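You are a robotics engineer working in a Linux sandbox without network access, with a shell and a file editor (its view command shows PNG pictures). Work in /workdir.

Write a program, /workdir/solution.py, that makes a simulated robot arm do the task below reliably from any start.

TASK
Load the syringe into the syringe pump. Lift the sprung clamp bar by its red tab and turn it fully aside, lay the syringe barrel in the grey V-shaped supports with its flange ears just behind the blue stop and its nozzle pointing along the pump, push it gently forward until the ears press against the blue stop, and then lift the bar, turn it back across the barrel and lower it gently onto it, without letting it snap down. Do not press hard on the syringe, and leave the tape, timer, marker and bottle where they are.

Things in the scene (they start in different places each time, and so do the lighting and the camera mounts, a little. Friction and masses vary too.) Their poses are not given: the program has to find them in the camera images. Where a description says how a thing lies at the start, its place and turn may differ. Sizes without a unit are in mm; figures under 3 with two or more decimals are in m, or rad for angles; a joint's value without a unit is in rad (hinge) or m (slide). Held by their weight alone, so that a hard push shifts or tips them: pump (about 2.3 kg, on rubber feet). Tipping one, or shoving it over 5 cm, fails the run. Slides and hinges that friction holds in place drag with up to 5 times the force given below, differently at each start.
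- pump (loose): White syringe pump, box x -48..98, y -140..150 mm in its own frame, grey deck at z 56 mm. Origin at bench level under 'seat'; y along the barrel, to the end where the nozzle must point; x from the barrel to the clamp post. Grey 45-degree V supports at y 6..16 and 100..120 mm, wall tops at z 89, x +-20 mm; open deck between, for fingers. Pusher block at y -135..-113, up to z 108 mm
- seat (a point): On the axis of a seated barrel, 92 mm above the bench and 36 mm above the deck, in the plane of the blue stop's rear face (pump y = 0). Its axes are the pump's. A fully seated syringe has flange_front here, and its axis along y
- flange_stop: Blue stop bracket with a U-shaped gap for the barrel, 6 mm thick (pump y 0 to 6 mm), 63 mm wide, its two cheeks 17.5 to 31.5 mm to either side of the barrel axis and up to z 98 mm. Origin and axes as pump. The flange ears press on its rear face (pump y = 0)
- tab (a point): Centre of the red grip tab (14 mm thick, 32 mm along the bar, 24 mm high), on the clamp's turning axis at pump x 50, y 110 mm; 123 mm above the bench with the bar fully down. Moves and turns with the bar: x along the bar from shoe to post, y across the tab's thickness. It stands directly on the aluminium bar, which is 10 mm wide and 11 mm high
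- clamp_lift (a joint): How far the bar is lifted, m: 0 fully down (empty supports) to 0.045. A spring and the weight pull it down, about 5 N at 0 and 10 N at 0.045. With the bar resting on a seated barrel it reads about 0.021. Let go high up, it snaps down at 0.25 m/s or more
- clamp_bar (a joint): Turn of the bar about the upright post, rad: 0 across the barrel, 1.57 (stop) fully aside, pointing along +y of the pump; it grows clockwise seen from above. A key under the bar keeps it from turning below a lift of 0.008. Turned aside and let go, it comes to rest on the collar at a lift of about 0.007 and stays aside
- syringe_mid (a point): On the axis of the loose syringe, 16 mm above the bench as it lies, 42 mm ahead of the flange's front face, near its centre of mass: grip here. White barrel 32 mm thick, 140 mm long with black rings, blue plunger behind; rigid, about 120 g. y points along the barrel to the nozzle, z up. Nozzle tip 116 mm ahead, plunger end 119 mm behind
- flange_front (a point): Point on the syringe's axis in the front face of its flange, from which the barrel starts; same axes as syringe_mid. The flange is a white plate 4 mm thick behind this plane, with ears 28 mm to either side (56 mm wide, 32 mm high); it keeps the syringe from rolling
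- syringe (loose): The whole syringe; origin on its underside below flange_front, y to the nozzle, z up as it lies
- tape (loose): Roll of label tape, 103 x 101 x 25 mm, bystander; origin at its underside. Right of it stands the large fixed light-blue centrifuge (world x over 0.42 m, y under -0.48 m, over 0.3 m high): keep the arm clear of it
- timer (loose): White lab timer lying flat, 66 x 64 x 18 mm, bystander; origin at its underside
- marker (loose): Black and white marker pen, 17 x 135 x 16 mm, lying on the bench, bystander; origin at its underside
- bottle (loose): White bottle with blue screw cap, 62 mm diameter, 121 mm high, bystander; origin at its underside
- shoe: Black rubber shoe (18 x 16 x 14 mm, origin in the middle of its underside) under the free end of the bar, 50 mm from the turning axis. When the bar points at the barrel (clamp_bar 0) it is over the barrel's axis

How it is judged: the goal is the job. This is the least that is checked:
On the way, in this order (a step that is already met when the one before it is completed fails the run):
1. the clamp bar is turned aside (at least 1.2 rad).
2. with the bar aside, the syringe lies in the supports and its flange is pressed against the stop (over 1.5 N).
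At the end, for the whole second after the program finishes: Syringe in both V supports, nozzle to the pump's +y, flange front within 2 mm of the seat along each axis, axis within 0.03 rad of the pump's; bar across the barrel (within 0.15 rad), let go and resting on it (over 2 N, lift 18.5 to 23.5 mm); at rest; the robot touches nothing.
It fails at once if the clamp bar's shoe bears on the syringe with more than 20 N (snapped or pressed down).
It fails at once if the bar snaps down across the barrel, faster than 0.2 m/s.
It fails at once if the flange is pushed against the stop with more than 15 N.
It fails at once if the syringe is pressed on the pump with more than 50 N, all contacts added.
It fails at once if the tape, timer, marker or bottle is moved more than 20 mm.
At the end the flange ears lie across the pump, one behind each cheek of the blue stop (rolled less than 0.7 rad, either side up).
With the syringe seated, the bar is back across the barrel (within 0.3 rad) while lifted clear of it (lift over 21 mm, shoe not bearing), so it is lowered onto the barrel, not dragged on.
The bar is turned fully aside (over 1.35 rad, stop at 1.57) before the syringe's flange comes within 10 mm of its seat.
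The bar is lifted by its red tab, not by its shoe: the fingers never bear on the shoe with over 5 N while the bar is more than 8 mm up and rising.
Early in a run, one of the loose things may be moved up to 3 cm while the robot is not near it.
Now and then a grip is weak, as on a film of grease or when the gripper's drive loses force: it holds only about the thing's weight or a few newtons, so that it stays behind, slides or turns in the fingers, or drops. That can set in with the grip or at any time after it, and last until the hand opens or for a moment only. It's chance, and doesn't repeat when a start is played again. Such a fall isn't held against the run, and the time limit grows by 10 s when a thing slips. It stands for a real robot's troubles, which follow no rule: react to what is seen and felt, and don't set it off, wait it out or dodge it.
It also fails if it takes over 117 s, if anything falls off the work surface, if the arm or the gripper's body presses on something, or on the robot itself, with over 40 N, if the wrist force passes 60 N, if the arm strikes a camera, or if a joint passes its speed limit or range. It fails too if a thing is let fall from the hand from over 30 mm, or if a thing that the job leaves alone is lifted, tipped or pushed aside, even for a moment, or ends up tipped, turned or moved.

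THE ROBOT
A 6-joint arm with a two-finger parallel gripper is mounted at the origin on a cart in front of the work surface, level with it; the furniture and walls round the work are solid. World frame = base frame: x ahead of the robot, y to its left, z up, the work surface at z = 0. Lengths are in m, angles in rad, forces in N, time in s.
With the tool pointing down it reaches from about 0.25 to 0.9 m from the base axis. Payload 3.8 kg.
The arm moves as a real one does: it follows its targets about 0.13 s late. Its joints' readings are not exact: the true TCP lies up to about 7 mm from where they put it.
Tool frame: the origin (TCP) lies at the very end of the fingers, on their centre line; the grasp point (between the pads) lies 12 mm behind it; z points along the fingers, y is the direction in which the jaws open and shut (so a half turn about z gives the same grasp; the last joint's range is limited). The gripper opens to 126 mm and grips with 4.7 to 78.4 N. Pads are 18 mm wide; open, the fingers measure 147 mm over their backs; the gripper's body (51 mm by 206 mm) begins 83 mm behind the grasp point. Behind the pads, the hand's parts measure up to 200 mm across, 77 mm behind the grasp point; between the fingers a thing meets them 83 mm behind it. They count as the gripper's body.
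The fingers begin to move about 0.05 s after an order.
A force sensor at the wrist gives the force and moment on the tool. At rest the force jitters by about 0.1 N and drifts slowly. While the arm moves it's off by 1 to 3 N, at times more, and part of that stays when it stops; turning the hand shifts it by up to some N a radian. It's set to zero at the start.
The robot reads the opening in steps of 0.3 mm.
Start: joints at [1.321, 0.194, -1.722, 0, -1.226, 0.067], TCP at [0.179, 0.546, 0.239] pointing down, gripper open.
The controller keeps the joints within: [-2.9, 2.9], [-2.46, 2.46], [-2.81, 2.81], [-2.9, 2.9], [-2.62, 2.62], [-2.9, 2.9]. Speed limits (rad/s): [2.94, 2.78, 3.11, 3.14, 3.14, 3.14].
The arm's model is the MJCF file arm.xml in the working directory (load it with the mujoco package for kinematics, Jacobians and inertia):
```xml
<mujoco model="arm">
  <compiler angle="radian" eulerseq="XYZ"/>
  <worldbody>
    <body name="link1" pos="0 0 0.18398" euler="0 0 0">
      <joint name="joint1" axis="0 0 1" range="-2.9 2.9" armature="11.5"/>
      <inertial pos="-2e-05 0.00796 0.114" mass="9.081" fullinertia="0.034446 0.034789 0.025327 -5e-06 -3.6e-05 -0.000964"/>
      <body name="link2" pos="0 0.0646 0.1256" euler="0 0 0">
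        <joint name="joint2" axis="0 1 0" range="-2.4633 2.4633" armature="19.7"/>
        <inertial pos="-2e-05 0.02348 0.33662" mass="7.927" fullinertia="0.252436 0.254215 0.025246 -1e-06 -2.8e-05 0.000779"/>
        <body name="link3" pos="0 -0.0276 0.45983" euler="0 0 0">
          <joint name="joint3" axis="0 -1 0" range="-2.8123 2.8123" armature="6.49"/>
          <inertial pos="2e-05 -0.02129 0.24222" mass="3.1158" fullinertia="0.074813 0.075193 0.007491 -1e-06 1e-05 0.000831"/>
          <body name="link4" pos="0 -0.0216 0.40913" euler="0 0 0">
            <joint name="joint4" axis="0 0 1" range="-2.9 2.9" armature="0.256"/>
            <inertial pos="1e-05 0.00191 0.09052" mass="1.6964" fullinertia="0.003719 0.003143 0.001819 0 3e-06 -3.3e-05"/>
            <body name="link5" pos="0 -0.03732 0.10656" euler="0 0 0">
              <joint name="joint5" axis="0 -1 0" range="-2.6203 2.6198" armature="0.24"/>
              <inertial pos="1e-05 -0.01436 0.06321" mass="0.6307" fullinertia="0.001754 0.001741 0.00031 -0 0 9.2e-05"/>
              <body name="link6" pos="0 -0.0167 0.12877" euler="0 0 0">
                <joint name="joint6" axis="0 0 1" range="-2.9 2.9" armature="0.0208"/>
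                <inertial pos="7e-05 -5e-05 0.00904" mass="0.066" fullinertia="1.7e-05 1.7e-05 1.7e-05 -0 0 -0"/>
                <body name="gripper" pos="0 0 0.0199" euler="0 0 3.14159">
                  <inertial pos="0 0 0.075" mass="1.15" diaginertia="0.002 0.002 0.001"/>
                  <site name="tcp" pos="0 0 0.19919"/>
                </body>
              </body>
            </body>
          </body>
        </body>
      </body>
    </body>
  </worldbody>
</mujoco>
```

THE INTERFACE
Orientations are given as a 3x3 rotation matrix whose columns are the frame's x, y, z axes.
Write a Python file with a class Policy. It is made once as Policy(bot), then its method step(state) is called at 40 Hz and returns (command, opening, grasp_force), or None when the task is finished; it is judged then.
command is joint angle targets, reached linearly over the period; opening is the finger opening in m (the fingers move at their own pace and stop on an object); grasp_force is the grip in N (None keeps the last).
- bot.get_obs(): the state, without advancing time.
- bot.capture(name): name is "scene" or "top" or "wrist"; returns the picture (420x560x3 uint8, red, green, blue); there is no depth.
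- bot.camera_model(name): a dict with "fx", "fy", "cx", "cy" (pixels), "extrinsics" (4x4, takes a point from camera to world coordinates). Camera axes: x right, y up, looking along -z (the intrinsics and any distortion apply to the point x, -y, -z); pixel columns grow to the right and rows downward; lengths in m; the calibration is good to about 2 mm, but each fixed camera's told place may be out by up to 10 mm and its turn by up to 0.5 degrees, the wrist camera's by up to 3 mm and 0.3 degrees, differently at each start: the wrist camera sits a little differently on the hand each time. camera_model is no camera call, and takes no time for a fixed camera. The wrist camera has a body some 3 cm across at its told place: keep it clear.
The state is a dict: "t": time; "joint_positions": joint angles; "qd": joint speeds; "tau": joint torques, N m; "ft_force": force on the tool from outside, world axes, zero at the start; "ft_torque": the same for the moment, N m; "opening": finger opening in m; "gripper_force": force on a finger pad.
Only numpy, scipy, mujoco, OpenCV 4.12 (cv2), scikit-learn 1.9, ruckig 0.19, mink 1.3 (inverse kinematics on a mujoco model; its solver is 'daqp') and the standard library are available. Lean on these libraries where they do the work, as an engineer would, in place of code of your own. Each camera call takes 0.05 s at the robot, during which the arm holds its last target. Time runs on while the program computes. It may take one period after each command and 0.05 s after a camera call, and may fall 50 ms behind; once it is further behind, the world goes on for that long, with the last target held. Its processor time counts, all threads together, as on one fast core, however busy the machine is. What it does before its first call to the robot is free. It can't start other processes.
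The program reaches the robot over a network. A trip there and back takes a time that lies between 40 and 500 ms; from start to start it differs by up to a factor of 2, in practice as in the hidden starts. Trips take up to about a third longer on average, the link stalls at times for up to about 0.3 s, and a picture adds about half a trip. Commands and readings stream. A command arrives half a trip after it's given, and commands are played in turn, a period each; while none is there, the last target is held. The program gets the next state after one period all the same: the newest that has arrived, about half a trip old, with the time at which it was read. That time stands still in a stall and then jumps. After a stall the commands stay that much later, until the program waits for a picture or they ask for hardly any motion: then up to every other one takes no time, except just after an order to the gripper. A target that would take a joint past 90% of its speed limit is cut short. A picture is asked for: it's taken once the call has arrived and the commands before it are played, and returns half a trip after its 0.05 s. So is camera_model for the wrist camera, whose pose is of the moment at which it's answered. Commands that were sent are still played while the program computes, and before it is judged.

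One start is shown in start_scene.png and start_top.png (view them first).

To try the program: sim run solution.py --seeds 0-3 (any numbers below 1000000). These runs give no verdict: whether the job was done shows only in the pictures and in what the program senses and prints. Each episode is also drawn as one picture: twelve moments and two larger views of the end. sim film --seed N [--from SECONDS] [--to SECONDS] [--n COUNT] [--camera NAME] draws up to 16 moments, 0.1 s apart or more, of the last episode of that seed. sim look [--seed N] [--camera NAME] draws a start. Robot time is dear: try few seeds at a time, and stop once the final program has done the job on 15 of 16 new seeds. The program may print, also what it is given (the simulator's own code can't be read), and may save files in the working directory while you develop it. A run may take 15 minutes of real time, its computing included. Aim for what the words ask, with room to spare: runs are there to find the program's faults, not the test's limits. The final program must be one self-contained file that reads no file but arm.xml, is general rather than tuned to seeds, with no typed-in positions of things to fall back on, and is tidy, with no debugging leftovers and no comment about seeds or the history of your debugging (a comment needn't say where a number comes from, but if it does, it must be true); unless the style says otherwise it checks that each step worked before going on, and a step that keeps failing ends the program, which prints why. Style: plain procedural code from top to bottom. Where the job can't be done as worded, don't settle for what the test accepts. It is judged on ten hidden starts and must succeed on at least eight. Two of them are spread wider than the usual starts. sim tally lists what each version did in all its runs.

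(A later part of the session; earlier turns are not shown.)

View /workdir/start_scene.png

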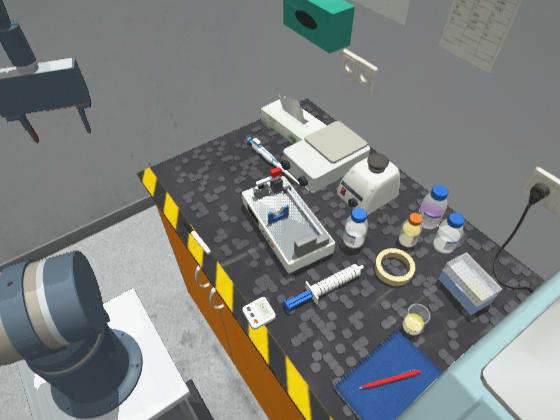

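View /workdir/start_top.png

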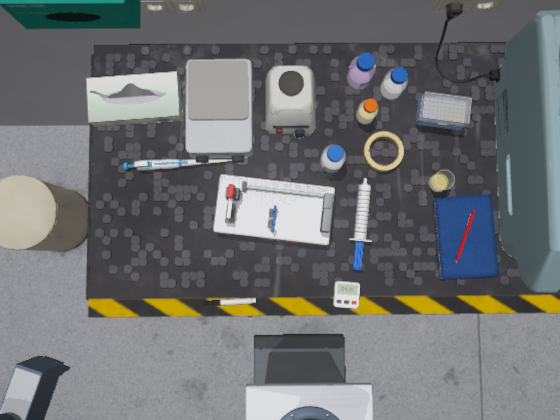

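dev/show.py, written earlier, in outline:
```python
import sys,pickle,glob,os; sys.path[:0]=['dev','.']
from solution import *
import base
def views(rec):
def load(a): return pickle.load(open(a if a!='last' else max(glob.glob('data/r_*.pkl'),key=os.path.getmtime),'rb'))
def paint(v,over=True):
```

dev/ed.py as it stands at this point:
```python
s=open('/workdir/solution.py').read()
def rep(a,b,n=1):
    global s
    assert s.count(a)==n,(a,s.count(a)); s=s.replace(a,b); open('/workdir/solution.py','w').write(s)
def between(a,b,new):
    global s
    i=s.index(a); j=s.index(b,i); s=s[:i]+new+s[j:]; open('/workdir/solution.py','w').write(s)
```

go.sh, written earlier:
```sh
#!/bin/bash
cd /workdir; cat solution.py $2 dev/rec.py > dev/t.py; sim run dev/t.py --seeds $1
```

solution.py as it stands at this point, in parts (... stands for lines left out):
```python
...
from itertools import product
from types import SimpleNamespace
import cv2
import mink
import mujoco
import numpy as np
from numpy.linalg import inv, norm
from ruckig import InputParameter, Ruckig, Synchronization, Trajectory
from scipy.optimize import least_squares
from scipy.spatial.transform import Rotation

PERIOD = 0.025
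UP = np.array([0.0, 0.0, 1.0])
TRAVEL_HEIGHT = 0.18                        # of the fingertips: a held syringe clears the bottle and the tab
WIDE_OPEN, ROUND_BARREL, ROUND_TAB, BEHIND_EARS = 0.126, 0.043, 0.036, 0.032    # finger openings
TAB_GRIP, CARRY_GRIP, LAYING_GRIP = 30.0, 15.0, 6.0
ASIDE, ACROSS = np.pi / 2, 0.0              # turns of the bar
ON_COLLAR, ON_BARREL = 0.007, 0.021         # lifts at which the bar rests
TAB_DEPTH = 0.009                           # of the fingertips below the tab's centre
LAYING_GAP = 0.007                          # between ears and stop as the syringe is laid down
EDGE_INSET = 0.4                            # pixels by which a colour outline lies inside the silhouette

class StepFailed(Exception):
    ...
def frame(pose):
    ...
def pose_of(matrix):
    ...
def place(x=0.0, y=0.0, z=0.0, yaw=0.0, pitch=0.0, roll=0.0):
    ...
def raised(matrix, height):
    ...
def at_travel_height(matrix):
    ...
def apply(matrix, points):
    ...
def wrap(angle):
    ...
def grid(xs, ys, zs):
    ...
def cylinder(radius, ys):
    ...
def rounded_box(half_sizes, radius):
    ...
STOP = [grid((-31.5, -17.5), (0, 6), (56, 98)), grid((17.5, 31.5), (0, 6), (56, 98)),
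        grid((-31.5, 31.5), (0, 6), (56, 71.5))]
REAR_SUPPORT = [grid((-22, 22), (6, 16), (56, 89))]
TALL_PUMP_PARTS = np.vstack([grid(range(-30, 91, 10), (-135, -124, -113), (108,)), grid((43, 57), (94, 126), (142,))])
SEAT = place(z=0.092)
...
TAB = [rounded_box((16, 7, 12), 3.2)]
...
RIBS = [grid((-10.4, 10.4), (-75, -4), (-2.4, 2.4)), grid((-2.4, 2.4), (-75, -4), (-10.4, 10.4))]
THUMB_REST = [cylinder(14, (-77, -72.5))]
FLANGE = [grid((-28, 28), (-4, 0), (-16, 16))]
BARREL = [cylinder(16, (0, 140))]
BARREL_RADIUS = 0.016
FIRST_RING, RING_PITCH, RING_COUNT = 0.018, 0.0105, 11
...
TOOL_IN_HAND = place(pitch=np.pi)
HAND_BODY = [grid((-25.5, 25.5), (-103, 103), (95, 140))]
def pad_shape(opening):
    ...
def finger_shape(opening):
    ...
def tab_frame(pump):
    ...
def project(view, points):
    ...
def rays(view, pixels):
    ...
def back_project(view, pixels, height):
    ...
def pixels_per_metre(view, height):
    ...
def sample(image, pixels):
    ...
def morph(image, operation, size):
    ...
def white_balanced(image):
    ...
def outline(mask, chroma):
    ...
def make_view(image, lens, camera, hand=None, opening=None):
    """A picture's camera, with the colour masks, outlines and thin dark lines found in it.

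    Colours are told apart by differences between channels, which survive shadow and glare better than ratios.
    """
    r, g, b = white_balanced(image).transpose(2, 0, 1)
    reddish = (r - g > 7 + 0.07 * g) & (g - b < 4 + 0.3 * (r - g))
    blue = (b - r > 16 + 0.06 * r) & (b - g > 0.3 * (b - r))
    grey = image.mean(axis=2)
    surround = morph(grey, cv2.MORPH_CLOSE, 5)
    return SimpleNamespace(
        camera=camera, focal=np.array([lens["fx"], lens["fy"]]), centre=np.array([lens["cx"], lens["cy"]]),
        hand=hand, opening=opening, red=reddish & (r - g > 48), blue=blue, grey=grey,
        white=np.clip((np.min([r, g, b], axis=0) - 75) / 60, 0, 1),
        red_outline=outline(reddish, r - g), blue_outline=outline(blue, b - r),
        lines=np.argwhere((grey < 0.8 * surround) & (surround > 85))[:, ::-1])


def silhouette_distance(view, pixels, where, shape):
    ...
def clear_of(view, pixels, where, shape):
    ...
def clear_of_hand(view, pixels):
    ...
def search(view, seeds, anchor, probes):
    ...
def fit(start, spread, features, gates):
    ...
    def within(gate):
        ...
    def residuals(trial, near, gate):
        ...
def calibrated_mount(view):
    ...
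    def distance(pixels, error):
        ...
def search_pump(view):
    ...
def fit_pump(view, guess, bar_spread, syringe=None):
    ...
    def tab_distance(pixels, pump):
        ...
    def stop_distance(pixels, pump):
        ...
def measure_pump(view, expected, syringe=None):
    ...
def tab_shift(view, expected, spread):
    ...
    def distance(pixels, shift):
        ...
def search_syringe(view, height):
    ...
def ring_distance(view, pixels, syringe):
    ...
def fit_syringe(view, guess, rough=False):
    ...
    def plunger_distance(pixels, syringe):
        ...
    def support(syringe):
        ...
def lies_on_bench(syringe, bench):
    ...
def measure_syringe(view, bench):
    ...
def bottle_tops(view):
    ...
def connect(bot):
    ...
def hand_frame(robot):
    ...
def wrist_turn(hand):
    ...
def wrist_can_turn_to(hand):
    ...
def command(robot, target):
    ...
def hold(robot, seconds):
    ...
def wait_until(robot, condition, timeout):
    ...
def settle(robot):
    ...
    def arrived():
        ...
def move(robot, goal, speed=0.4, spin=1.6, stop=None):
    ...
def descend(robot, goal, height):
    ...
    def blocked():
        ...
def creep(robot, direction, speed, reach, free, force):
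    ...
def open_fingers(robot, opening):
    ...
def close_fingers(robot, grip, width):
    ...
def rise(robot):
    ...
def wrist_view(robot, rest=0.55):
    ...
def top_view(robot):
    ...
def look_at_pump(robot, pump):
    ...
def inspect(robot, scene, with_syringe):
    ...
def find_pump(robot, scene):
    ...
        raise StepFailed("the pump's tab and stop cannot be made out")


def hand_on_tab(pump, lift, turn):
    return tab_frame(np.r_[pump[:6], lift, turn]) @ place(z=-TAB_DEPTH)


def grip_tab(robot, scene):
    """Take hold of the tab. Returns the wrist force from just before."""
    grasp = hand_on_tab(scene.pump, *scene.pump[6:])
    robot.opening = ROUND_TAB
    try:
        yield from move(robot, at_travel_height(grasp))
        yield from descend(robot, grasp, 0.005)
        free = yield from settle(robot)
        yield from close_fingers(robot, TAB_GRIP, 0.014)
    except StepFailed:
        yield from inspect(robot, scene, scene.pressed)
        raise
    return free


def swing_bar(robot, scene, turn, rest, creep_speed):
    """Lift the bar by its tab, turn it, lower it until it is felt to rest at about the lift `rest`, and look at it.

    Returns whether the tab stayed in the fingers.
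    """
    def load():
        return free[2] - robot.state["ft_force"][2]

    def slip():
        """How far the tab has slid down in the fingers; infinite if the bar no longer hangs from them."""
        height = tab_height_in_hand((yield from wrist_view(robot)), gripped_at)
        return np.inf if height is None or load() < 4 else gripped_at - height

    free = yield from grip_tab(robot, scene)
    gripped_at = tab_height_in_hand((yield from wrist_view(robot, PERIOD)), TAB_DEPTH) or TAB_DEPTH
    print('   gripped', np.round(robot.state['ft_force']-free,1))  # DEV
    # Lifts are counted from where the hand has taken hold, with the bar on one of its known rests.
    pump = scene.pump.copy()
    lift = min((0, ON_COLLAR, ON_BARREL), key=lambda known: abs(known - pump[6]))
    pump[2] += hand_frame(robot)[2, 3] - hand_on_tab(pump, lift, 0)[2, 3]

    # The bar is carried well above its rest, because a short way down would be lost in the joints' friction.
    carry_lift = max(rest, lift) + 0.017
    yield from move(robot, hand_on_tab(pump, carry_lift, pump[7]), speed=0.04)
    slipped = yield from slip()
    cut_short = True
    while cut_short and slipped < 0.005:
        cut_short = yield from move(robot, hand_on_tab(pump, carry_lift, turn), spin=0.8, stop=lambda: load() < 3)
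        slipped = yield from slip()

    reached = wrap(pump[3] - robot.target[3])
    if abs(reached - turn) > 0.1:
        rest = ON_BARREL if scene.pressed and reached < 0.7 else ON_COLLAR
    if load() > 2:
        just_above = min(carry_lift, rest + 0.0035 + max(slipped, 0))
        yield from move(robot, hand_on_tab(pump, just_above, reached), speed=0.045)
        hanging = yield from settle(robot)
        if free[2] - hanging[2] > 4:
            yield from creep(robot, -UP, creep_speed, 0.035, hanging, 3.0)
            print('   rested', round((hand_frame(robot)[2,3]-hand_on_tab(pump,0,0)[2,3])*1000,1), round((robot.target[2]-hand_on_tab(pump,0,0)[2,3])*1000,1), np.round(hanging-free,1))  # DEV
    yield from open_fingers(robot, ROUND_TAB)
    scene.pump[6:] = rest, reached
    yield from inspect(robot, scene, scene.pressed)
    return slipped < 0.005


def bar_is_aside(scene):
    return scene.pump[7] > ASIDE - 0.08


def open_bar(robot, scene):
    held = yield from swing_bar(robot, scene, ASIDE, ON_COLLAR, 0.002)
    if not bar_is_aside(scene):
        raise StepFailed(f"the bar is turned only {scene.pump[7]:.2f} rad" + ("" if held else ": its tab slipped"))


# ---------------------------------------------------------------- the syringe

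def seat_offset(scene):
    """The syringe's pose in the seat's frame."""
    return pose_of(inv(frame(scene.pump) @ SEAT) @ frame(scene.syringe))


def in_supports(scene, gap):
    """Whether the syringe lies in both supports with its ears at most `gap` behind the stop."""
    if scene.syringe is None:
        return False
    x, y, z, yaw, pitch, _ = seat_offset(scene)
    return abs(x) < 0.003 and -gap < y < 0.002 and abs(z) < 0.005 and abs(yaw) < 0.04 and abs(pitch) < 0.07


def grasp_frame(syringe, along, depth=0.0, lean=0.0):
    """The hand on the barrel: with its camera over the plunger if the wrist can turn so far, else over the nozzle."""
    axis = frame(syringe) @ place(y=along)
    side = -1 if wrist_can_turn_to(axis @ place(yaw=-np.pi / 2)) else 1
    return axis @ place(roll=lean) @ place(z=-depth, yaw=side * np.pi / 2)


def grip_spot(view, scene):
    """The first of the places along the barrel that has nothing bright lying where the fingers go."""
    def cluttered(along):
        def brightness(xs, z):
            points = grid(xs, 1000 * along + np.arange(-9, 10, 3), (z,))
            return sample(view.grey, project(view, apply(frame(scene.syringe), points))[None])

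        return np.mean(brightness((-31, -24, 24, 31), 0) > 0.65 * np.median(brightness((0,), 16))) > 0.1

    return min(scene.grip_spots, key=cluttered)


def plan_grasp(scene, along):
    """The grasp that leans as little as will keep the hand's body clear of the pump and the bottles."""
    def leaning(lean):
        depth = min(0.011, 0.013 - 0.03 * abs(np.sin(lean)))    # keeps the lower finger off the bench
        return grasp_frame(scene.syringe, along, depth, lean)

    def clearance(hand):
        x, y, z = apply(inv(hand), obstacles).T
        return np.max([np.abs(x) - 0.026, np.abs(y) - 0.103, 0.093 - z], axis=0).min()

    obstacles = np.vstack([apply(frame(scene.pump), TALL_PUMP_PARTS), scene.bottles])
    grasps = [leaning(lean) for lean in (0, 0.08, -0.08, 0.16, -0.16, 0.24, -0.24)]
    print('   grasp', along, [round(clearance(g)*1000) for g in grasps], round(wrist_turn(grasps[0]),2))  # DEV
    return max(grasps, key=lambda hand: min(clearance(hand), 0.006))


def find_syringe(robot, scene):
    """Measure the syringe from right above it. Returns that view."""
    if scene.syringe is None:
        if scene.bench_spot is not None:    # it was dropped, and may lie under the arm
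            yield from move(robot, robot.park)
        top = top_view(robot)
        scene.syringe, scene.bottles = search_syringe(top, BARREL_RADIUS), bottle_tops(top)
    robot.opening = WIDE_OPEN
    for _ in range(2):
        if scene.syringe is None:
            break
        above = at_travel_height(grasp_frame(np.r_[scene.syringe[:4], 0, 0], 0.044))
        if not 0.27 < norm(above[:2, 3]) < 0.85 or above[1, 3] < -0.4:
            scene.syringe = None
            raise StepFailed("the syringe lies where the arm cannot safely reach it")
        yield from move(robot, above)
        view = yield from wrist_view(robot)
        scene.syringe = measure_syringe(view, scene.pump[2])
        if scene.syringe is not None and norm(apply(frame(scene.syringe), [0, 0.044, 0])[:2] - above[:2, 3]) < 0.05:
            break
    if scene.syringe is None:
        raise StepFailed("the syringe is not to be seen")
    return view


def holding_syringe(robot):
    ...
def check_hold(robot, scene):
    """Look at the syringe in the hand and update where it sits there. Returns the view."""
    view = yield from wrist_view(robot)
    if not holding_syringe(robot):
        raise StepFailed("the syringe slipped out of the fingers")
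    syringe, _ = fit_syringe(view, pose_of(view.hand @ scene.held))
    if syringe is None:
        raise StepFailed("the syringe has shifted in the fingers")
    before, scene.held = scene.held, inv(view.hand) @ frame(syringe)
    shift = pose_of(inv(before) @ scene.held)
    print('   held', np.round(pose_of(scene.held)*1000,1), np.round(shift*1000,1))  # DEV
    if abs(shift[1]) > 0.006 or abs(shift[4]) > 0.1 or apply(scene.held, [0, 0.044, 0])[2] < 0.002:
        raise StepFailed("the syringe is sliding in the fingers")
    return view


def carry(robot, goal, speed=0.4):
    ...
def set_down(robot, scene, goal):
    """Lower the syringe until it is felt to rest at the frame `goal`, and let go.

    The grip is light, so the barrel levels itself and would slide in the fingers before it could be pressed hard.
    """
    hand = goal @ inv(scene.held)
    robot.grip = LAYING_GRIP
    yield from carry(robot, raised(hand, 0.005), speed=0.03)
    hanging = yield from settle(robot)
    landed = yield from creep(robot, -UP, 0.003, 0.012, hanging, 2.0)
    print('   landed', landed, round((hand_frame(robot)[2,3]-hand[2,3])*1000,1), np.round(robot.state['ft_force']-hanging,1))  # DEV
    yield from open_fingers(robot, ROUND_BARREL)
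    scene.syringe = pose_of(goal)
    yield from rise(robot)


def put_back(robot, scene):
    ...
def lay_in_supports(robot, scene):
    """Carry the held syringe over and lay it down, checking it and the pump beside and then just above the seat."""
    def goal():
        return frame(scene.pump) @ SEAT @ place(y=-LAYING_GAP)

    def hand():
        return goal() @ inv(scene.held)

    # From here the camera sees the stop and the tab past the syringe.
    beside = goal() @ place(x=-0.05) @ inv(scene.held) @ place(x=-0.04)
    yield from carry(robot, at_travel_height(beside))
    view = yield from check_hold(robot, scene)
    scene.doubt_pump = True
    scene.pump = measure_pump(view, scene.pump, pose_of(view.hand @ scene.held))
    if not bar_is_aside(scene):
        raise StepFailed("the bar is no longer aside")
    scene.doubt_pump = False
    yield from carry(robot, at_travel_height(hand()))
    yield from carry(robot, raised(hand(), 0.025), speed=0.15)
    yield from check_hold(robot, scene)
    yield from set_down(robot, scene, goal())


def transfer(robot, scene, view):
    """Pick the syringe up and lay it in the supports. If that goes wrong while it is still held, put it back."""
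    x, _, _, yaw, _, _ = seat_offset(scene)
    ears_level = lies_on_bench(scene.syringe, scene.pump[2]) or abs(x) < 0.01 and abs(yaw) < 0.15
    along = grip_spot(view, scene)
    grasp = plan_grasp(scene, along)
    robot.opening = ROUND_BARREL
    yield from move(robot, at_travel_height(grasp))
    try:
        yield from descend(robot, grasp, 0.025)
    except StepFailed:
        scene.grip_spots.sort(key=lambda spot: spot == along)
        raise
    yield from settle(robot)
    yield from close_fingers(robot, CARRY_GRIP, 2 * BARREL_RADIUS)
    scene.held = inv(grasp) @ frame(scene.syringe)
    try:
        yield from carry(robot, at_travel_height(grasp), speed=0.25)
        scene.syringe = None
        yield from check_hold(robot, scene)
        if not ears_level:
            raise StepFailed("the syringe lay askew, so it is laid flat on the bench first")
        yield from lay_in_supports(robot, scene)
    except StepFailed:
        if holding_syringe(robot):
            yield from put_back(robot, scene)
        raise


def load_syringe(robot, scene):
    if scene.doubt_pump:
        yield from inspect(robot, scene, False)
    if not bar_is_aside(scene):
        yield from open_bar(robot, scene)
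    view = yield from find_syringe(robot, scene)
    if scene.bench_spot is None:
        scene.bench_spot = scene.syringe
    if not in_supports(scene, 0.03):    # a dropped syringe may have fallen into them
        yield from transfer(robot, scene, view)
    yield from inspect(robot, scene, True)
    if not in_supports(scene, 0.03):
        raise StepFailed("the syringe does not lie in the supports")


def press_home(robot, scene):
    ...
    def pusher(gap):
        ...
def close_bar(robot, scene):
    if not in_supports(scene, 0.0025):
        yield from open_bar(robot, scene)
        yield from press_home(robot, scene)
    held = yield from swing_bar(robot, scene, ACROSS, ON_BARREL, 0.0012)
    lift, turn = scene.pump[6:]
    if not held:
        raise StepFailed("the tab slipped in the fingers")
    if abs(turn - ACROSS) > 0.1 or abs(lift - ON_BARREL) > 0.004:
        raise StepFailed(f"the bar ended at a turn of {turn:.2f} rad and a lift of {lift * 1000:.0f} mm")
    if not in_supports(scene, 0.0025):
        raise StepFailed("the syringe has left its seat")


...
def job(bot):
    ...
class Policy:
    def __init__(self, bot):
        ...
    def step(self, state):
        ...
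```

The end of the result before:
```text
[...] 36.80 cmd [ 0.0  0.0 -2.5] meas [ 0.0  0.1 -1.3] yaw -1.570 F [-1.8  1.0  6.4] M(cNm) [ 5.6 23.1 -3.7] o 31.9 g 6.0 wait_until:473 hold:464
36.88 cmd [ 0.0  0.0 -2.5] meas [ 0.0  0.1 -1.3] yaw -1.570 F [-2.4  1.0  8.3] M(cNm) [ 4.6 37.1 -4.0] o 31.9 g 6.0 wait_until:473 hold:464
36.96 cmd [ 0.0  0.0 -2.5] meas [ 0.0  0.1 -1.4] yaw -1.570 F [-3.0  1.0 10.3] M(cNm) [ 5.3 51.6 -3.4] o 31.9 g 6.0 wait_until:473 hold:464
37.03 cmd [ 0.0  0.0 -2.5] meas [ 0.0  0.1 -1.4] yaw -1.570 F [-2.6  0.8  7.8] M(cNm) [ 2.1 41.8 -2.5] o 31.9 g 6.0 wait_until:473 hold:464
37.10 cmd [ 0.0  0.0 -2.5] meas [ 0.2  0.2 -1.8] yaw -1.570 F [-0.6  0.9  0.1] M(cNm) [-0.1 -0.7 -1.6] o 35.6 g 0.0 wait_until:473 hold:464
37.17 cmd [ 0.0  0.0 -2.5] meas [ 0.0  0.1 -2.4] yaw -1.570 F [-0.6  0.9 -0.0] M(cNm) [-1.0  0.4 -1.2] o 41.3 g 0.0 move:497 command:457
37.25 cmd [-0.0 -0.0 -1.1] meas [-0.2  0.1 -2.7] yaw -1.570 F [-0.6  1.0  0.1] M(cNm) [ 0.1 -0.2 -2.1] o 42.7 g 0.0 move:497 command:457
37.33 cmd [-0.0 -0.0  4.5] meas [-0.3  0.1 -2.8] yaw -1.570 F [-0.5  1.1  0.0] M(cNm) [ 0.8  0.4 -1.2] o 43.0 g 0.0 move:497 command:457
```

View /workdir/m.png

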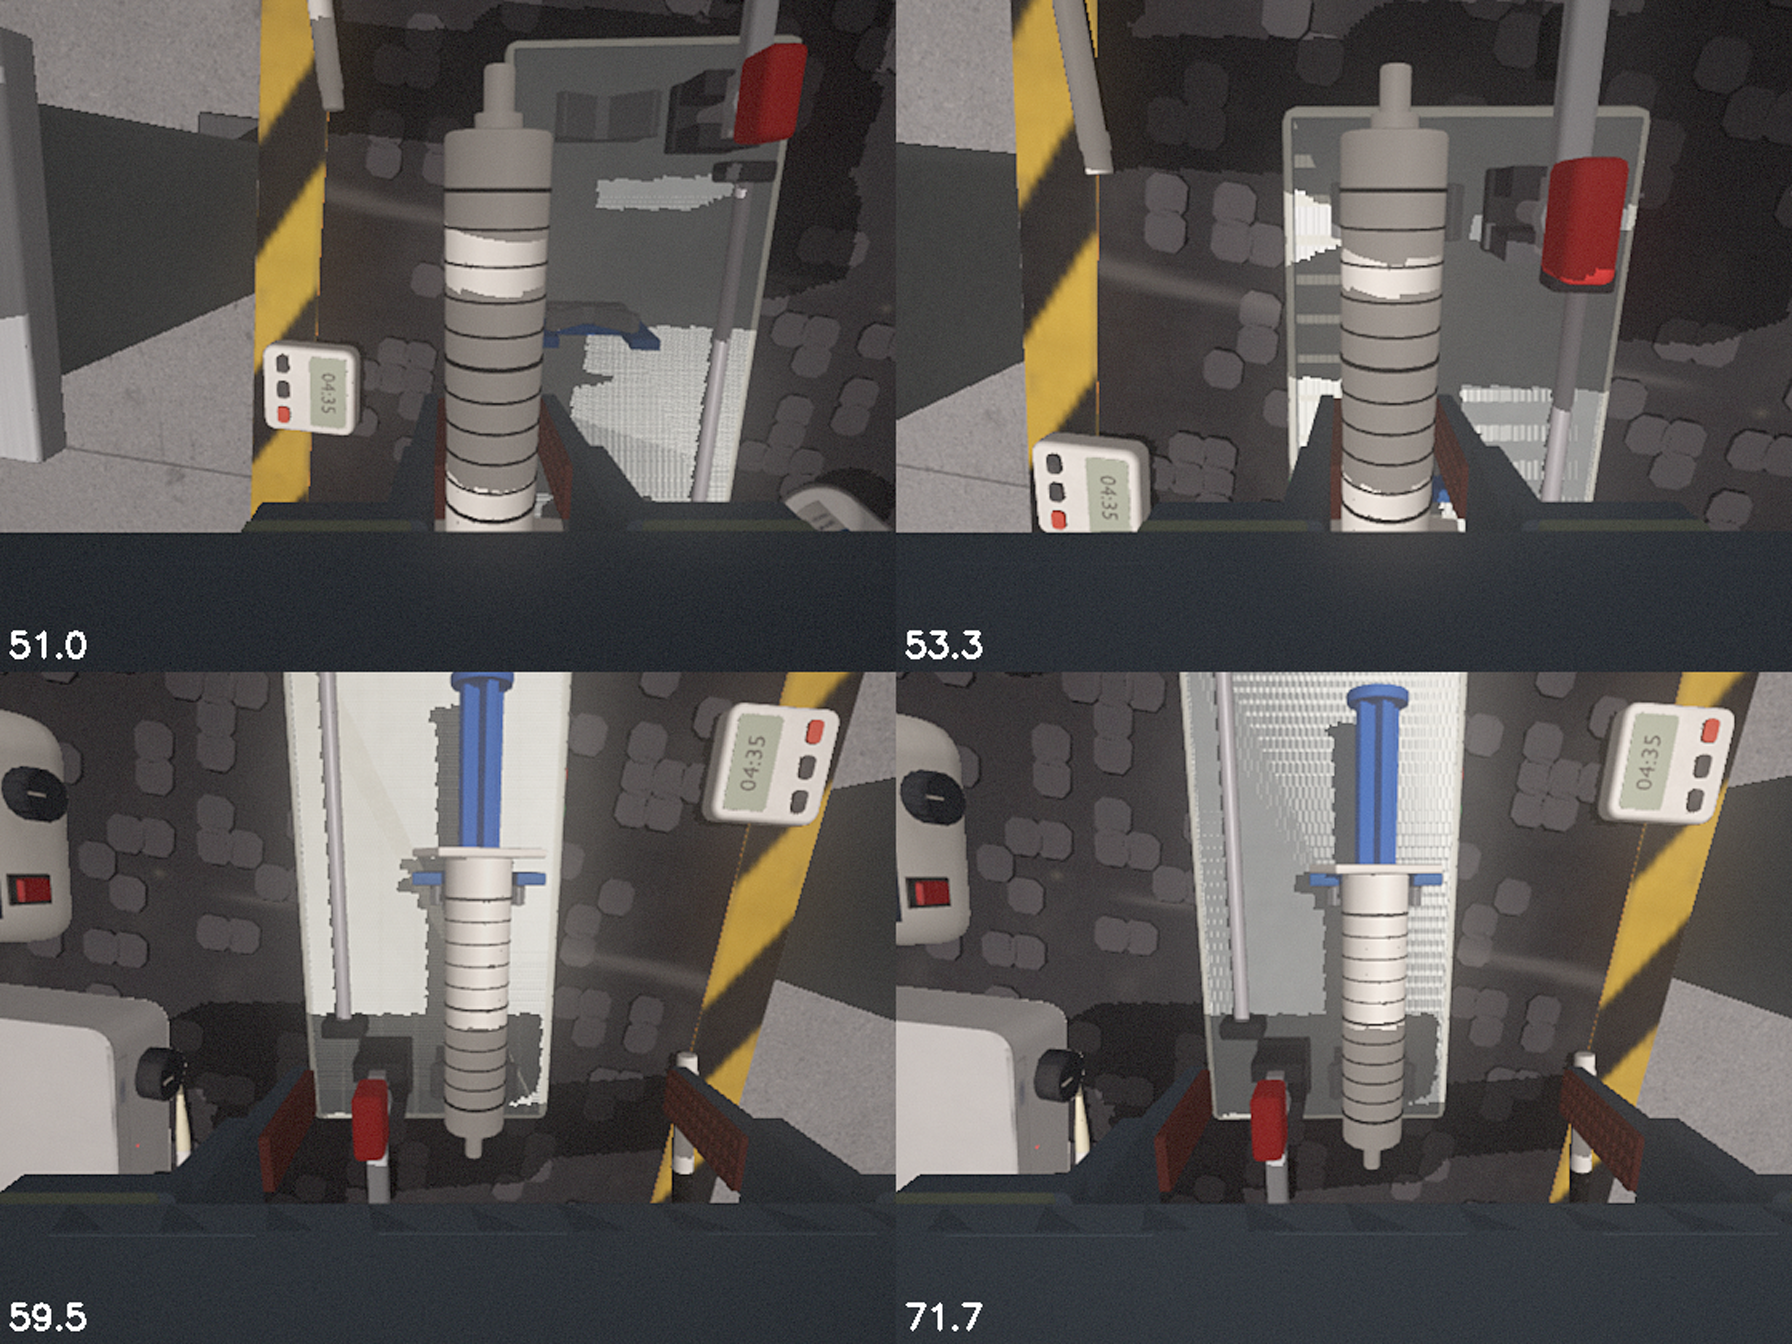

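```bash
cd /workdir && ls pics | head -80 | tr '\n' ' '; ls dev; cat > dev/clut.py <<'E'
import sys; sys.path.insert(0,'dev')
from show import *
import io,contextlib
rec=load('data/r_2219610.pkl'); t=rec['models']['top'][0]
tiles=[]
for k in list(range(1,9))+list(range(11,43)):
    im=cv2.imread(f'pics/look_{k}.png')[...,::-1]
    if im.shape[:2]!=(420,560): im=cv2.resize(im,(560,420),interpolation=cv2.INTER_AREA)
    v=make_view(np.ascontiguousarray(im),t,t['extrinsics'])
    with contextlib.redirect_stdout(io.StringIO()): s=search_syringe(v,0.016)
    P=np.array([[(x,y,0) for x in range(-70,71)] for y in range(170,-100,-1)])/1000
    px=project(v,apply(frame(s),P)).astype(np.float32)
    T=cv2.remap(np.ascontiguousarray(im[...,::-1]),px,None,cv2.INTER_LINEAR)
    for sx in(-1,1): cv2.rectangle(T,(70+sx*21,170-53),(70+sx*30,170-35),(0,255,0),1)
    tiles.append(T)
cv2.imwrite('m.png',np.vstack([np.hstack(tiles[i:i+10]) for i in range(0,40,10)]))
E
python dev/clut.py
```

View /workdir/m.png

```text
film_1_0.png film_2_0.png film_3_1.png film_4_1.png film_5_1.png film_6_14.png film_7_21.png film_8_9.png look_1.png look_10.png look_11.png look_12.png look_13.png look_14.png look_15.png look_16.png look_17.png look_18.png look_19.png look_2.png look_20.png look_21.png look_22.png look_23.png look_24.png look_25.png look_26.png look_27.png look_28.png look_29.png look_3.png look_30.png look_31.png look_32.png look_33.png look_34.png look_35.png look_36.png look_37.png look_38.png look_39.png look_4.png look_40.png look_41.png look_42.png look_43.png look_44.png look_45.png look_46.png look_47.png look_48.png look_49.png look_5.png look_50.png look_51.png look_52.png look_53.png look_54.png look_55.png look_56.png look_57.png look_58.png look_59.png look_6.png look_60.png look_61.png look_62.png look_63.png look_64.png look_65.png look_66.png look_7.png look_8.png look_9.png part_0_21.png base.py
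cal.py
cal2.py
core.py
ed.py
exp1.py
fit1.py
fit2.py
go.sh
ident.py
ident2.py
land.py
off1.py
probe0.py
probe1.py
rec.py
show.py
t.py
thr.py
tj.py
tr.py
v1.py
v2.py
```

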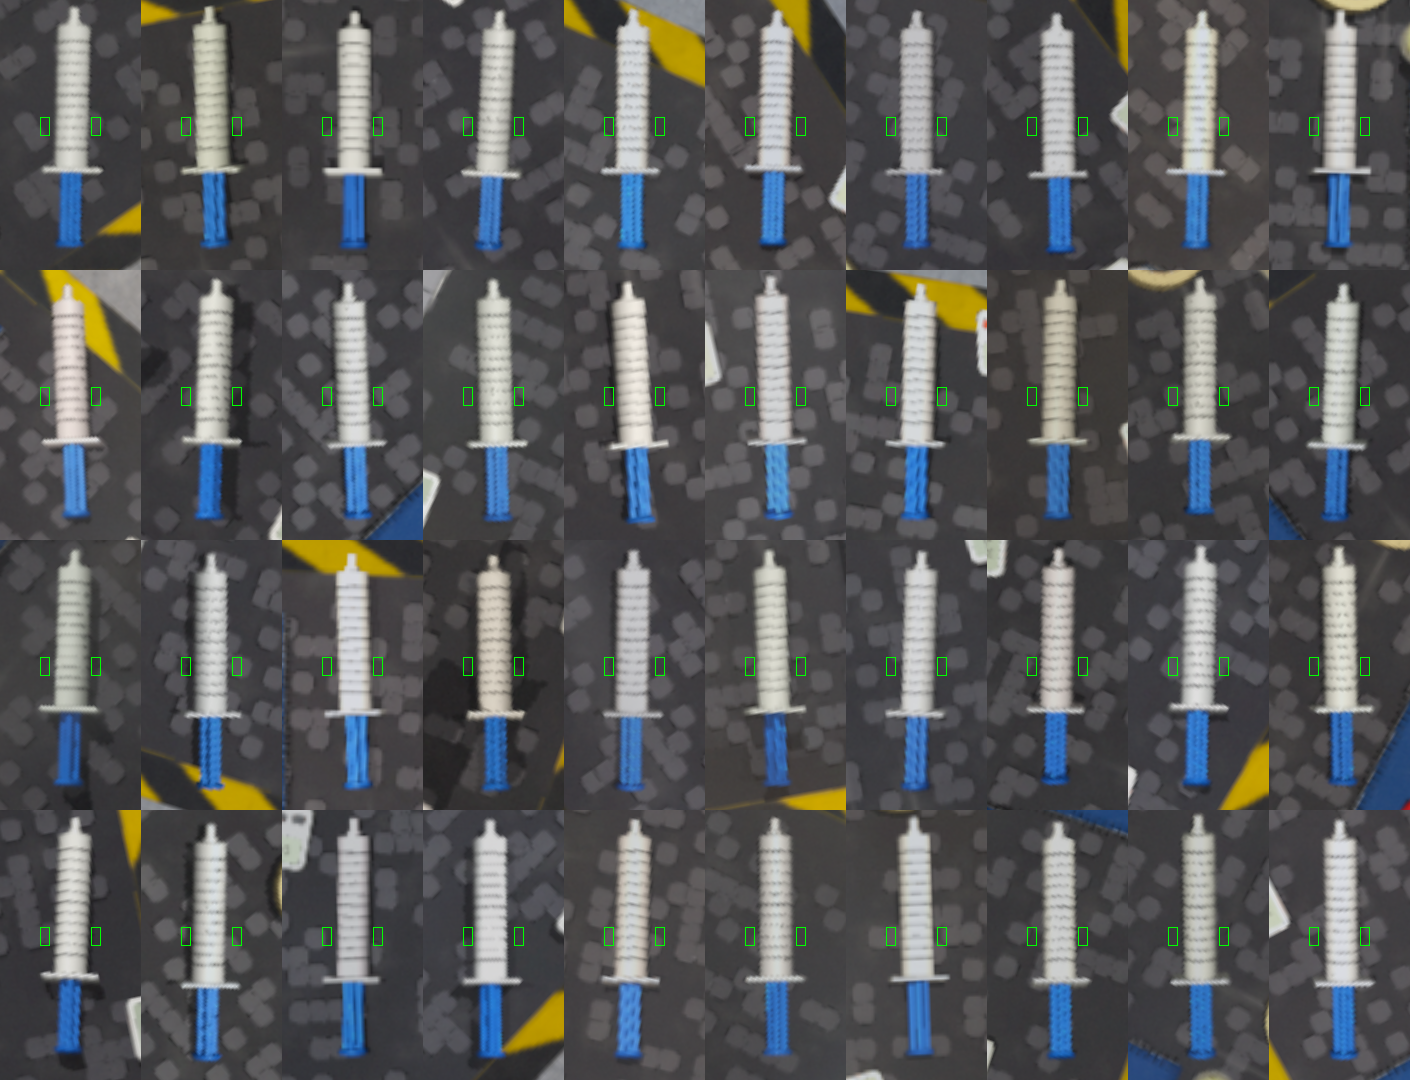

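```bash
cd /workdir && cp solution.py dev/v3.py && python - <<'E'
import sys; sys.path.insert(0,'dev')
from ed import *
between("def grip_spot(","def plan_grasp","")
rep('''    along = grip_spot(view, scene)
    grasp = plan_grasp(scene, along)
''','''    grasp = plan_grasp(scene, scene.grip_spots[0])
''')
rep("scene.grip_spots.sort(key=lambda spot: spot == along)","scene.grip_spots.append(scene.grip_spots.pop(0))")
rep("def transfer(robot, scene, view):","def transfer(robot, scene):")
rep("yield from transfer(robot, scene, view)","yield from transfer(robot, scene)")
rep("    view = yield from find_syringe(robot, scene)","    yield from find_syringe(robot, scene)")
rep('"""Measure the syringe from right above it. Returns that view."""','"""Measure the syringe from right above it."""')
rep('''        raise StepFailed("the syringe is not to be seen")
    return view
''','''        raise StepFailed("the syringe is not to be seen")
''')
rep('''        view = yield from wrist_view(robot)
        scene.syringe = measure_syringe(view, scene.pump[2])
''','''        scene.syringe = measure_syringe((yield from wrist_view(robot)), scene.pump[2])
''')
rep("hand=hand, opening=opening, red=reddish & (r - g > 48), blue=blue, grey=grey,","hand=hand, opening=opening, red=reddish & (r - g > 48), blue=blue,")
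rep("TAB_GRIP, CARRY_GRIP, LAYING_GRIP = 30.0, 15.0, 6.0","TAB_GRIP, CARRY_GRIP, LIGHT_GRIP = 30.0, 15.0, 4.7")
rep("robot.grip = LAYING_GRIP","robot.grip = LIGHT_GRIP")
between("def grip_tab","def bar_is_aside",'''def grip_tab(robot, scene):
    """Take hold of the tab, after a last look from just above it. Returns the wrist force from before the grip."""
    grasp = hand_on_tab(scene.pump, *scene.pump[6:])
    robot.opening = ROUND_TAB
    try:
        yield from move(robot, raised(grasp, 0.036))
        shift = tab_shift((yield from wrist_view(robot, 0.3)), tab_frame(scene.pump), (0.005, 0.005, 0.003))
        if shift is None or norm(shift[:2]) > 0.003:
            raise StepFailed("the tab is no longer where it was seen")
        yield from descend(robot, grasp, 0.005)
        free = yield from settle(robot)
        yield from close_fingers(robot, TAB_GRIP, 0.014)
    except StepFailed:
        yield from inspect(robot, scene, scene.pressed)
        raise
    return free


def lower_bar(robot, just_above, free):
    """Lower the held bar to the hand frame `just_above` its rest, then creep on until the rest takes its load.

    The grip is light at the end, so the tab would slide in the fingers before the shoe could be pressed down hard.
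    """
    def resting():
        return free[2] - robot.state["ft_force"][2] < 4

    def lag():
        return hand_frame(robot)[2, 3] - just_above[2, 3]

    yield from move(robot, just_above, speed=0.045)
    yield from settle(robot)
    robot.grip = LIGHT_GRIP
    print('   lag', round(lag()*1000,1), np.round(robot.state['ft_force']-free,1))  # DEV
    if lag() > 0.002 and not resting():     # under load, the joints' friction can hold the arm well short
        yield from move(robot, raised(just_above, -lag()), speed=0.012, stop=resting)
        yield from wait_until(robot, lambda: resting() or lag() < 0.001, 0.8)
    hanging = yield from hold(robot, 0.1)
    if not resting():
        yield from creep(robot, -UP, 0.0013, 0.012, hanging, 3.0)
    print('   rested', round(lag()*1000,1), round((robot.target[2]-just_above[2,3])*1000,1), np.round(hanging-free,1), np.round(robot.state['ft_force']-free,1))  # DEV


def swing_bar(robot, scene, turn):
    """Lift the bar by its tab, turn it, lower it on to its rest, and look at it. Returns whether the grip held."""
    def load():
        return free[2] - robot.state["ft_force"][2]

    def tab_height(view):
        shift = tab_shift(view, view.hand @ place(z=TAB_DEPTH), (0, 0, 0.01))
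        return None if shift is None else shift[2]

    def slip():
        """How far the tab has slid down in the fingers; infinite if the bar no longer hangs from them."""
        height = tab_height((yield from wrist_view(robot)))
        if robot.state["opening"] < 0.012 or load() < 4:
            return np.inf
        return 0.0 if height is None or gripped_at is None else max(gripped_at - height, 0.0)

    def rest_at(angle):
        return ON_BARREL if scene.pressed and angle < 0.7 else ON_COLLAR if angle > 0.1 else 0.0

    free = yield from grip_tab(robot, scene)
    gripped_at = tab_height((yield from wrist_view(robot, PERIOD)))
    print('   gripped', np.round(robot.state['ft_force']-free,1))  # DEV
    # Lifts are counted from where the hand has taken hold, with the bar on one of its known rests.
    pump = scene.pump.copy()
    lift = min((0, ON_COLLAR, ON_BARREL), key=lambda known: abs(known - pump[6]))
    pump[2] += hand_frame(robot)[2, 3] - hand_on_tab(pump, lift, 0)[2, 3]

    # The bar is carried well above its rest, because the joints' friction may swallow half of that height.
    carry_lift = max(rest_at(turn), lift) + 0.017
    yield from move(robot, hand_on_tab(pump, carry_lift, pump[7]), speed=0.04)
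    slipped = yield from slip()
    cut_short = True
    while cut_short and slipped < 0.005:
        cut_short = yield from move(robot, hand_on_tab(pump, carry_lift, turn), spin=0.8, stop=lambda: load() < 3)
        slipped = yield from slip()

    reached = wrap(pump[3] - robot.target[3])
    if slipped < np.inf:
        just_above = min(carry_lift, rest_at(reached) + slipped + 0.0025)
        yield from lower_bar(robot, hand_on_tab(pump, just_above, reached), free)
    yield from open_fingers(robot, ROUND_TAB)
    scene.pump[6:] = rest_at(reached), reached
    yield from inspect(robot, scene, scene.pressed)
    return slipped < 0.005


''')
rep("swing_bar(robot, scene, ASIDE, ON_COLLAR, 0.002)","swing_bar(robot, scene, ASIDE)")
rep("swing_bar(robot, scene, ACROSS, ON_BARREL, 0.0012)","swing_bar(robot, scene, ACROSS)")
rep('''    yield from carry(robot, raised(hand, 0.005), speed=0.03)
    hanging = yield from settle(robot)
    landed = yield from creep(robot, -UP, 0.003, 0.012, hanging, 2.0)
''','''    yield from carry(robot, raised(hand, 0.007), speed=0.03)
    hanging = yield from settle(robot)
    landed = yield from creep(robot, -UP, 0.003, 0.014, hanging, 2.0)
''')
rep("place(x=-0.05) @ inv(scene.held)","place(x=-0.068) @ inv(scene.held)")
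E
dev/go.sh 13,16,20
```

```text
seed 13: ran (72.73 s, 1.46 s of it while the program computed)
  peaks (forces smoothed over 0.04 s; joint_speed as a share of its limit): {'wrist_N': 17.13, 'joint_speed': 0.37}
  printed:
       pump [569.6 116.9   5.4 -85.6   0.    0.    0.   -1. ] 150 112
      3.2 s  find pump: done
       tab [10.8 -3.6 -0.9] 30
       pump [584.3 118.8   5.7 -97.4   0.    0.    0.4 -13.4] 44 0
       pump [ 583.4   96.6    7.7  -71.6    0.     0.    12.6 2091.7] 33 103
       pump [583.5  96.2   3.  -91.4   0.    0.    4.2   2.2] 152 107
      7.1 s  open bar: the tab is no longer where it was seen
       tab [1.6 1.7 1.8] 145
       tab [ 0.   0.  -1.5] 59
       gripped [-0.6  2.3  0.1]
       tab [ 0.   0.  -1.6] 59
       tab [ 0.  0. -1.] 57
       lag 4.3 [-3.9 -1.4 16.6]
       rested 4.2 0.0 [-4.  -1.6 16.6] [-4.1 -1.5 16.7]
       pump [ 584.2   96.8    4.   -93.4    0.     0.     8.2 1563.1] 133 178
     20.4 s  open bar: done
       search 2.98
       search 2.91
       syringe [  496.8  -142.9    21.8 -1110.7     0.     -0. ] 135 461 417 683
       grasp 0.044 [18, 18, 18, 18, 18, 18, 18] -2.54
       syringe [  498.1  -142.    187.9 -1111.6     0.      0.1] 264 525 591 888
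       held [  42.2   -0.2    8.3 1569.4    0.9    0. ] [-0.2  1.8 -2.7 -1.4  0.9  0. ]
       syringe [519.6 136.2 188.4 -94.6   0.   -0. ] 268 529 632 943
       held [  42.2   -0.2    8.2 1568.4    0.5    0. ] [ 0.   0.  -0.  -1.  -0.4 -0. ]
       pump [ 584.6   97.9    4.1  -92.     0.     0.     7.8 1576.5] 133 180
       syringe [583.5  91.3 119.6 -90.    0.    1.5] 267 536 661 920
       held [  41.9   -0.3    7.6 1570.1    1.     0. ] [-0.1  0.3 -0.6  1.6  0.6 -0. ]
       landed True -1.0 [-1.9  0.3  3. ]
       syringe [583.8  89.   97.7 -93.4   0.    0. ] 188 806 776 1095
       pump [ 584.5   96.9    4.2  -92.8    0.     0.     8.6 1567.4] 132 88
       in seat [ 0.  -7.9  1.5 -0.6  0.   0. ]
     41.9 s  load syringe: done
       pressed 6.6 [ 0.3 -0.2  0.1]
       syringe [584.4  97.4  96.7 -93.3   0.    0. ] 187 804 761 1129
       pump [ 584.2   96.8    3.9  -93.4    0.     0.     8.3 1568.6] 132 50
       in seat [0.1 0.7 0.9 0.1 0.  0. ]
     54.9 s  press home: done
       tab [0.9 0.6 2.8] 146
       tab [0.  0.  1.1] 56
       gripped [ 2.3 -4.  -0.3]
       tab [0.  0.  1.2] 54
       tab [0. 0. 2.] 53
       lag 1.1 [ 3.7  3.3 -7.2]
       rested -2.3 -3.2 [ 3.9  3.1 -7.1] [ 3.   3.5 -3.6]
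       syringe [584.8  98.   96.6 -92.9   0.    0. ] 123 686 629 938
       pump [584.5  97.5   4.3 -93.1   0.    0.   22.7  -3.6] 170 54
       in seat [0.3 0.6 0.3 0.2 0.  0. ]
     71.2 s  close bar: done
    The syringe is loaded and clamped.
    saved data/r_2225535.pkl
seed 16: ran (66.42 s, 1.65 s of it while the program computed)
  peaks (forces smoothed over 0.04 s; joint_speed as a share of its limit): {'wrist_N': 12.14, 'joint_speed': 0.75}
  printed:
       pump [517.9 175.7   4.9 -53.7   0.    0.    0.   -1. ] 155 159
      2.8 s  find pump: done
       tab [ 0.8 -0.7  2.3] 145
       tab [ 0.   0.  -0.3] 51
       gripped [ 0.  -5.8  1.5]
       tab [ 0.   0.  -0.9] 59
       tab [ 0.  0. -0.] 61
       lag 1.0 [ 0.4  1.8 -6. ]
       rested -2.3 -3.1 [ 1.  2. -6.] [ 5.3  3.1 -2.8]
       pump [ 517.7  176.2    4.1  -56.8    0.     0.     7.3 1575.5] 130 177
     17.5 s  open bar: done
       search 3.0
       search 2.95
       syringe [ 491.1 -125.6   19.7 1715.3    0.     0. ] 136 491 451 682
       grasp 0.044 [61, 54, 66, 47, 71, 39, 75] 0.35
       syringe [ 489.9 -125.8  189.1 1714.     0.    -0.2] 269 554 668 954
       held [  42.8   -0.2    9.3 1569.7   -0.3   -0. ] [-0.2  1.2 -1.7 -1.1 -0.3 -0. ]
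       syringe [451.7 212.8 189.3 -57.3   0.   -0.2] 269 569 688 967
       held [  42.7   -0.2    9.2 1569.3   -0.3   -0. ] [-0.   0.1 -0.1 -0.4  0.   0. ]
       pump [ 517.9  177.4    3.9  -58.1    0.     0.     8.  1568. ] 134 157
       syringe [517.1 170.5 119.9 -56.9   0.    1.3] 269 574 662 960
       held [  42.7   -0.3    9.1 1570.1    0.7   -0. ] [-0.   0.  -0.1  0.8  0.9 -0. ]
       landed True 5.2 [0.4 0.5 2.5]
       syringe [517.9 169.1  97.4 -54.7   0.    0. ] 186 775 736 1070
       pump [ 518.2  176.4    3.8  -56.     0.     0.     8.4 1572.2] 131 85
       in seat [ 0.1 -7.3  1.6  1.3  0.   0. ]
     36.7 s  load syringe: done
       pressed 5.7 [ 0.8 -0.3  0.1]
       syringe [518.4 176.7  97.5 -54.1   0.   -0. ] 186 777 742 1107
       pump [ 518.3  176.3    4.1  -55.2    0.     0.     8.4 1577.9] 132 48
       in seat [ 0.1  0.5  1.5  1.2  0.  -0. ]
     48.3 s  press home: done
       tab [0.9 0.2 1.3] 146
       tab [ 0.   0.  -0.7] 61
       gripped [ 2.8 -3.  -0.6]
       tab [0.  0.  0.1] 60
       tab [0.  0.  0.2] 57
       lag 8.3 [-4.4 -4.3 -8.3]
       rested -2.5 -10.9 [-4.6 -3.9 -7.6] [-5.  -4.3 -4.2]
       syringe [518.5 177.   96.6 -61.9   0.   -0. ] 154 642 590 913
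       pump [518.4 176.6   4.1 -58.9   0.    0.   22.1   1.3] 170 49
       in seat [ 0.1  0.4  0.5 -3.   0.  -0. ]
     64.9 s  close bar: done
    The syringe is loaded and clamped.
    saved data/r_2225527.pkl
seed 20: ran (66.77 s, 1.66 s of it while the program computed)
  peaks (forces smoothed over 0.04 s; joint_speed as a share of its limit): {'wrist_N': 11.96, 'joint_speed': 0.78}
  printed:
       pump [463.9 267.3   5.4  14.9   0.    0.    0.    0.7] 155 175
      2.7 s  find pump: done
       tab [ 0.8 -0.3  1.9] 145
       tab [ 0.   0.  -0.9] 52
       gripped [ 0.3 -4.4  1.5]
       tab [ 0.  0. -1.] 54
       tab [ 0.   0.  -1.1] 60
       lag 0.8 [ 2.8  3.5 -6.2]
       rested -2.5 -3.3 [ 2.7  3.5 -6.2] [ 4.4  4.3 -2.3]
       pump [ 464.3  267.5    4.1   16.3    0.     0.     7.6 1566.3] 131 176
     17.8 s  open bar: done
       search 2.99
       search 2.88
       syringe [ 575.7 -179.5   21.4 2325.1    0.     0. ] 137 463 405 677
       grasp 0.044 [131, 131, 131, 131, 131, 131, 131] 1.04
       syringe [ 575.4 -179.4  188.4 2325.6    0.    -1. ] 271 538 607 937
       held [  43.4   -0.1    9.2 1570.5   -0.5   -0. ] [-0.1  0.6 -1.8 -0.3 -0.5 -0. ]
       syringe [395.7 299.3 188.9  15.6   0.   -0.1] 271 568 678 967
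       held [  43.3   -0.2    8.9 1569.9   -0.2   -0. ] [-0.1  0.2 -0.3 -0.6  0.3  0. ]
       pump [ 464.6  268.5    3.7   15.5    0.     0.     8.2 1565.1] 135 183
       syringe [464.7 261.2 119.5  14.2   0.    1.2] 269 557 665 955
       held [  43.1   -0.2    8.4 1569.1    0.8    0. ] [ 0.   0.2 -0.4 -0.8  1.1  0. ]
       landed True 2.1 [-0.4 -0.7  2.8]
       syringe [464.6 260.8  97.4  15.5   0.    0. ] 186 764 708 1039
       pump [ 464.2  268.     3.3   14.5    0.     0.     9.  1569.7] 134 86
       in seat [ 0.2 -7.3  2.1  1.   0.   0. ]
     39.0 s  load syringe: done
       pressed 8.1 [ 1.1 -0.4  0.1]
       syringe [464.8 268.3  97.4  16.3   0.   -0. ] 186 784 730 1103
       pump [ 464.7  267.8    3.4   15.9    0.     0.     9.  1568.8] 131 47
       in seat [ 0.1  0.5  2.   0.5  0.  -0. ]
     50.6 s  press home: done
       tab [1.7 0.5 1.3] 147
       tab [ 0.   0.  -0.6] 60
       gripped [ 1.6 -1.6 -0.1]
       tab [0. 0. 0.] 60
       tab [0.  0.  0.4] 58
       lag 8.2 [-2.9 -3.6 -8.5]
       rested -3.2 -8.2 [-0.6 -3.   8.6] [-0.6 -3.8  9.5]
       syringe [464.8 269.6  96.7   8.    0.   -0. ] 154 627 581 882
       pump [464.7 269.1   4.3  11.4   0.    0.   22.    2.4] 170 50
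       in seat [ 0.   0.6  0.4 -3.4  0.  -0. ]
     65.2 s  close bar: done
    The syringe is loaded and clamped.
    saved data/r_2225477.pkl
seed 13 drawn, picture: /workdir/pics/film_11_13.png
seed 16 drawn, picture: /workdir/pics/film_11_16.png
seed 20 drawn, picture: /workdir/pics/film_11_20.png
3 run
```

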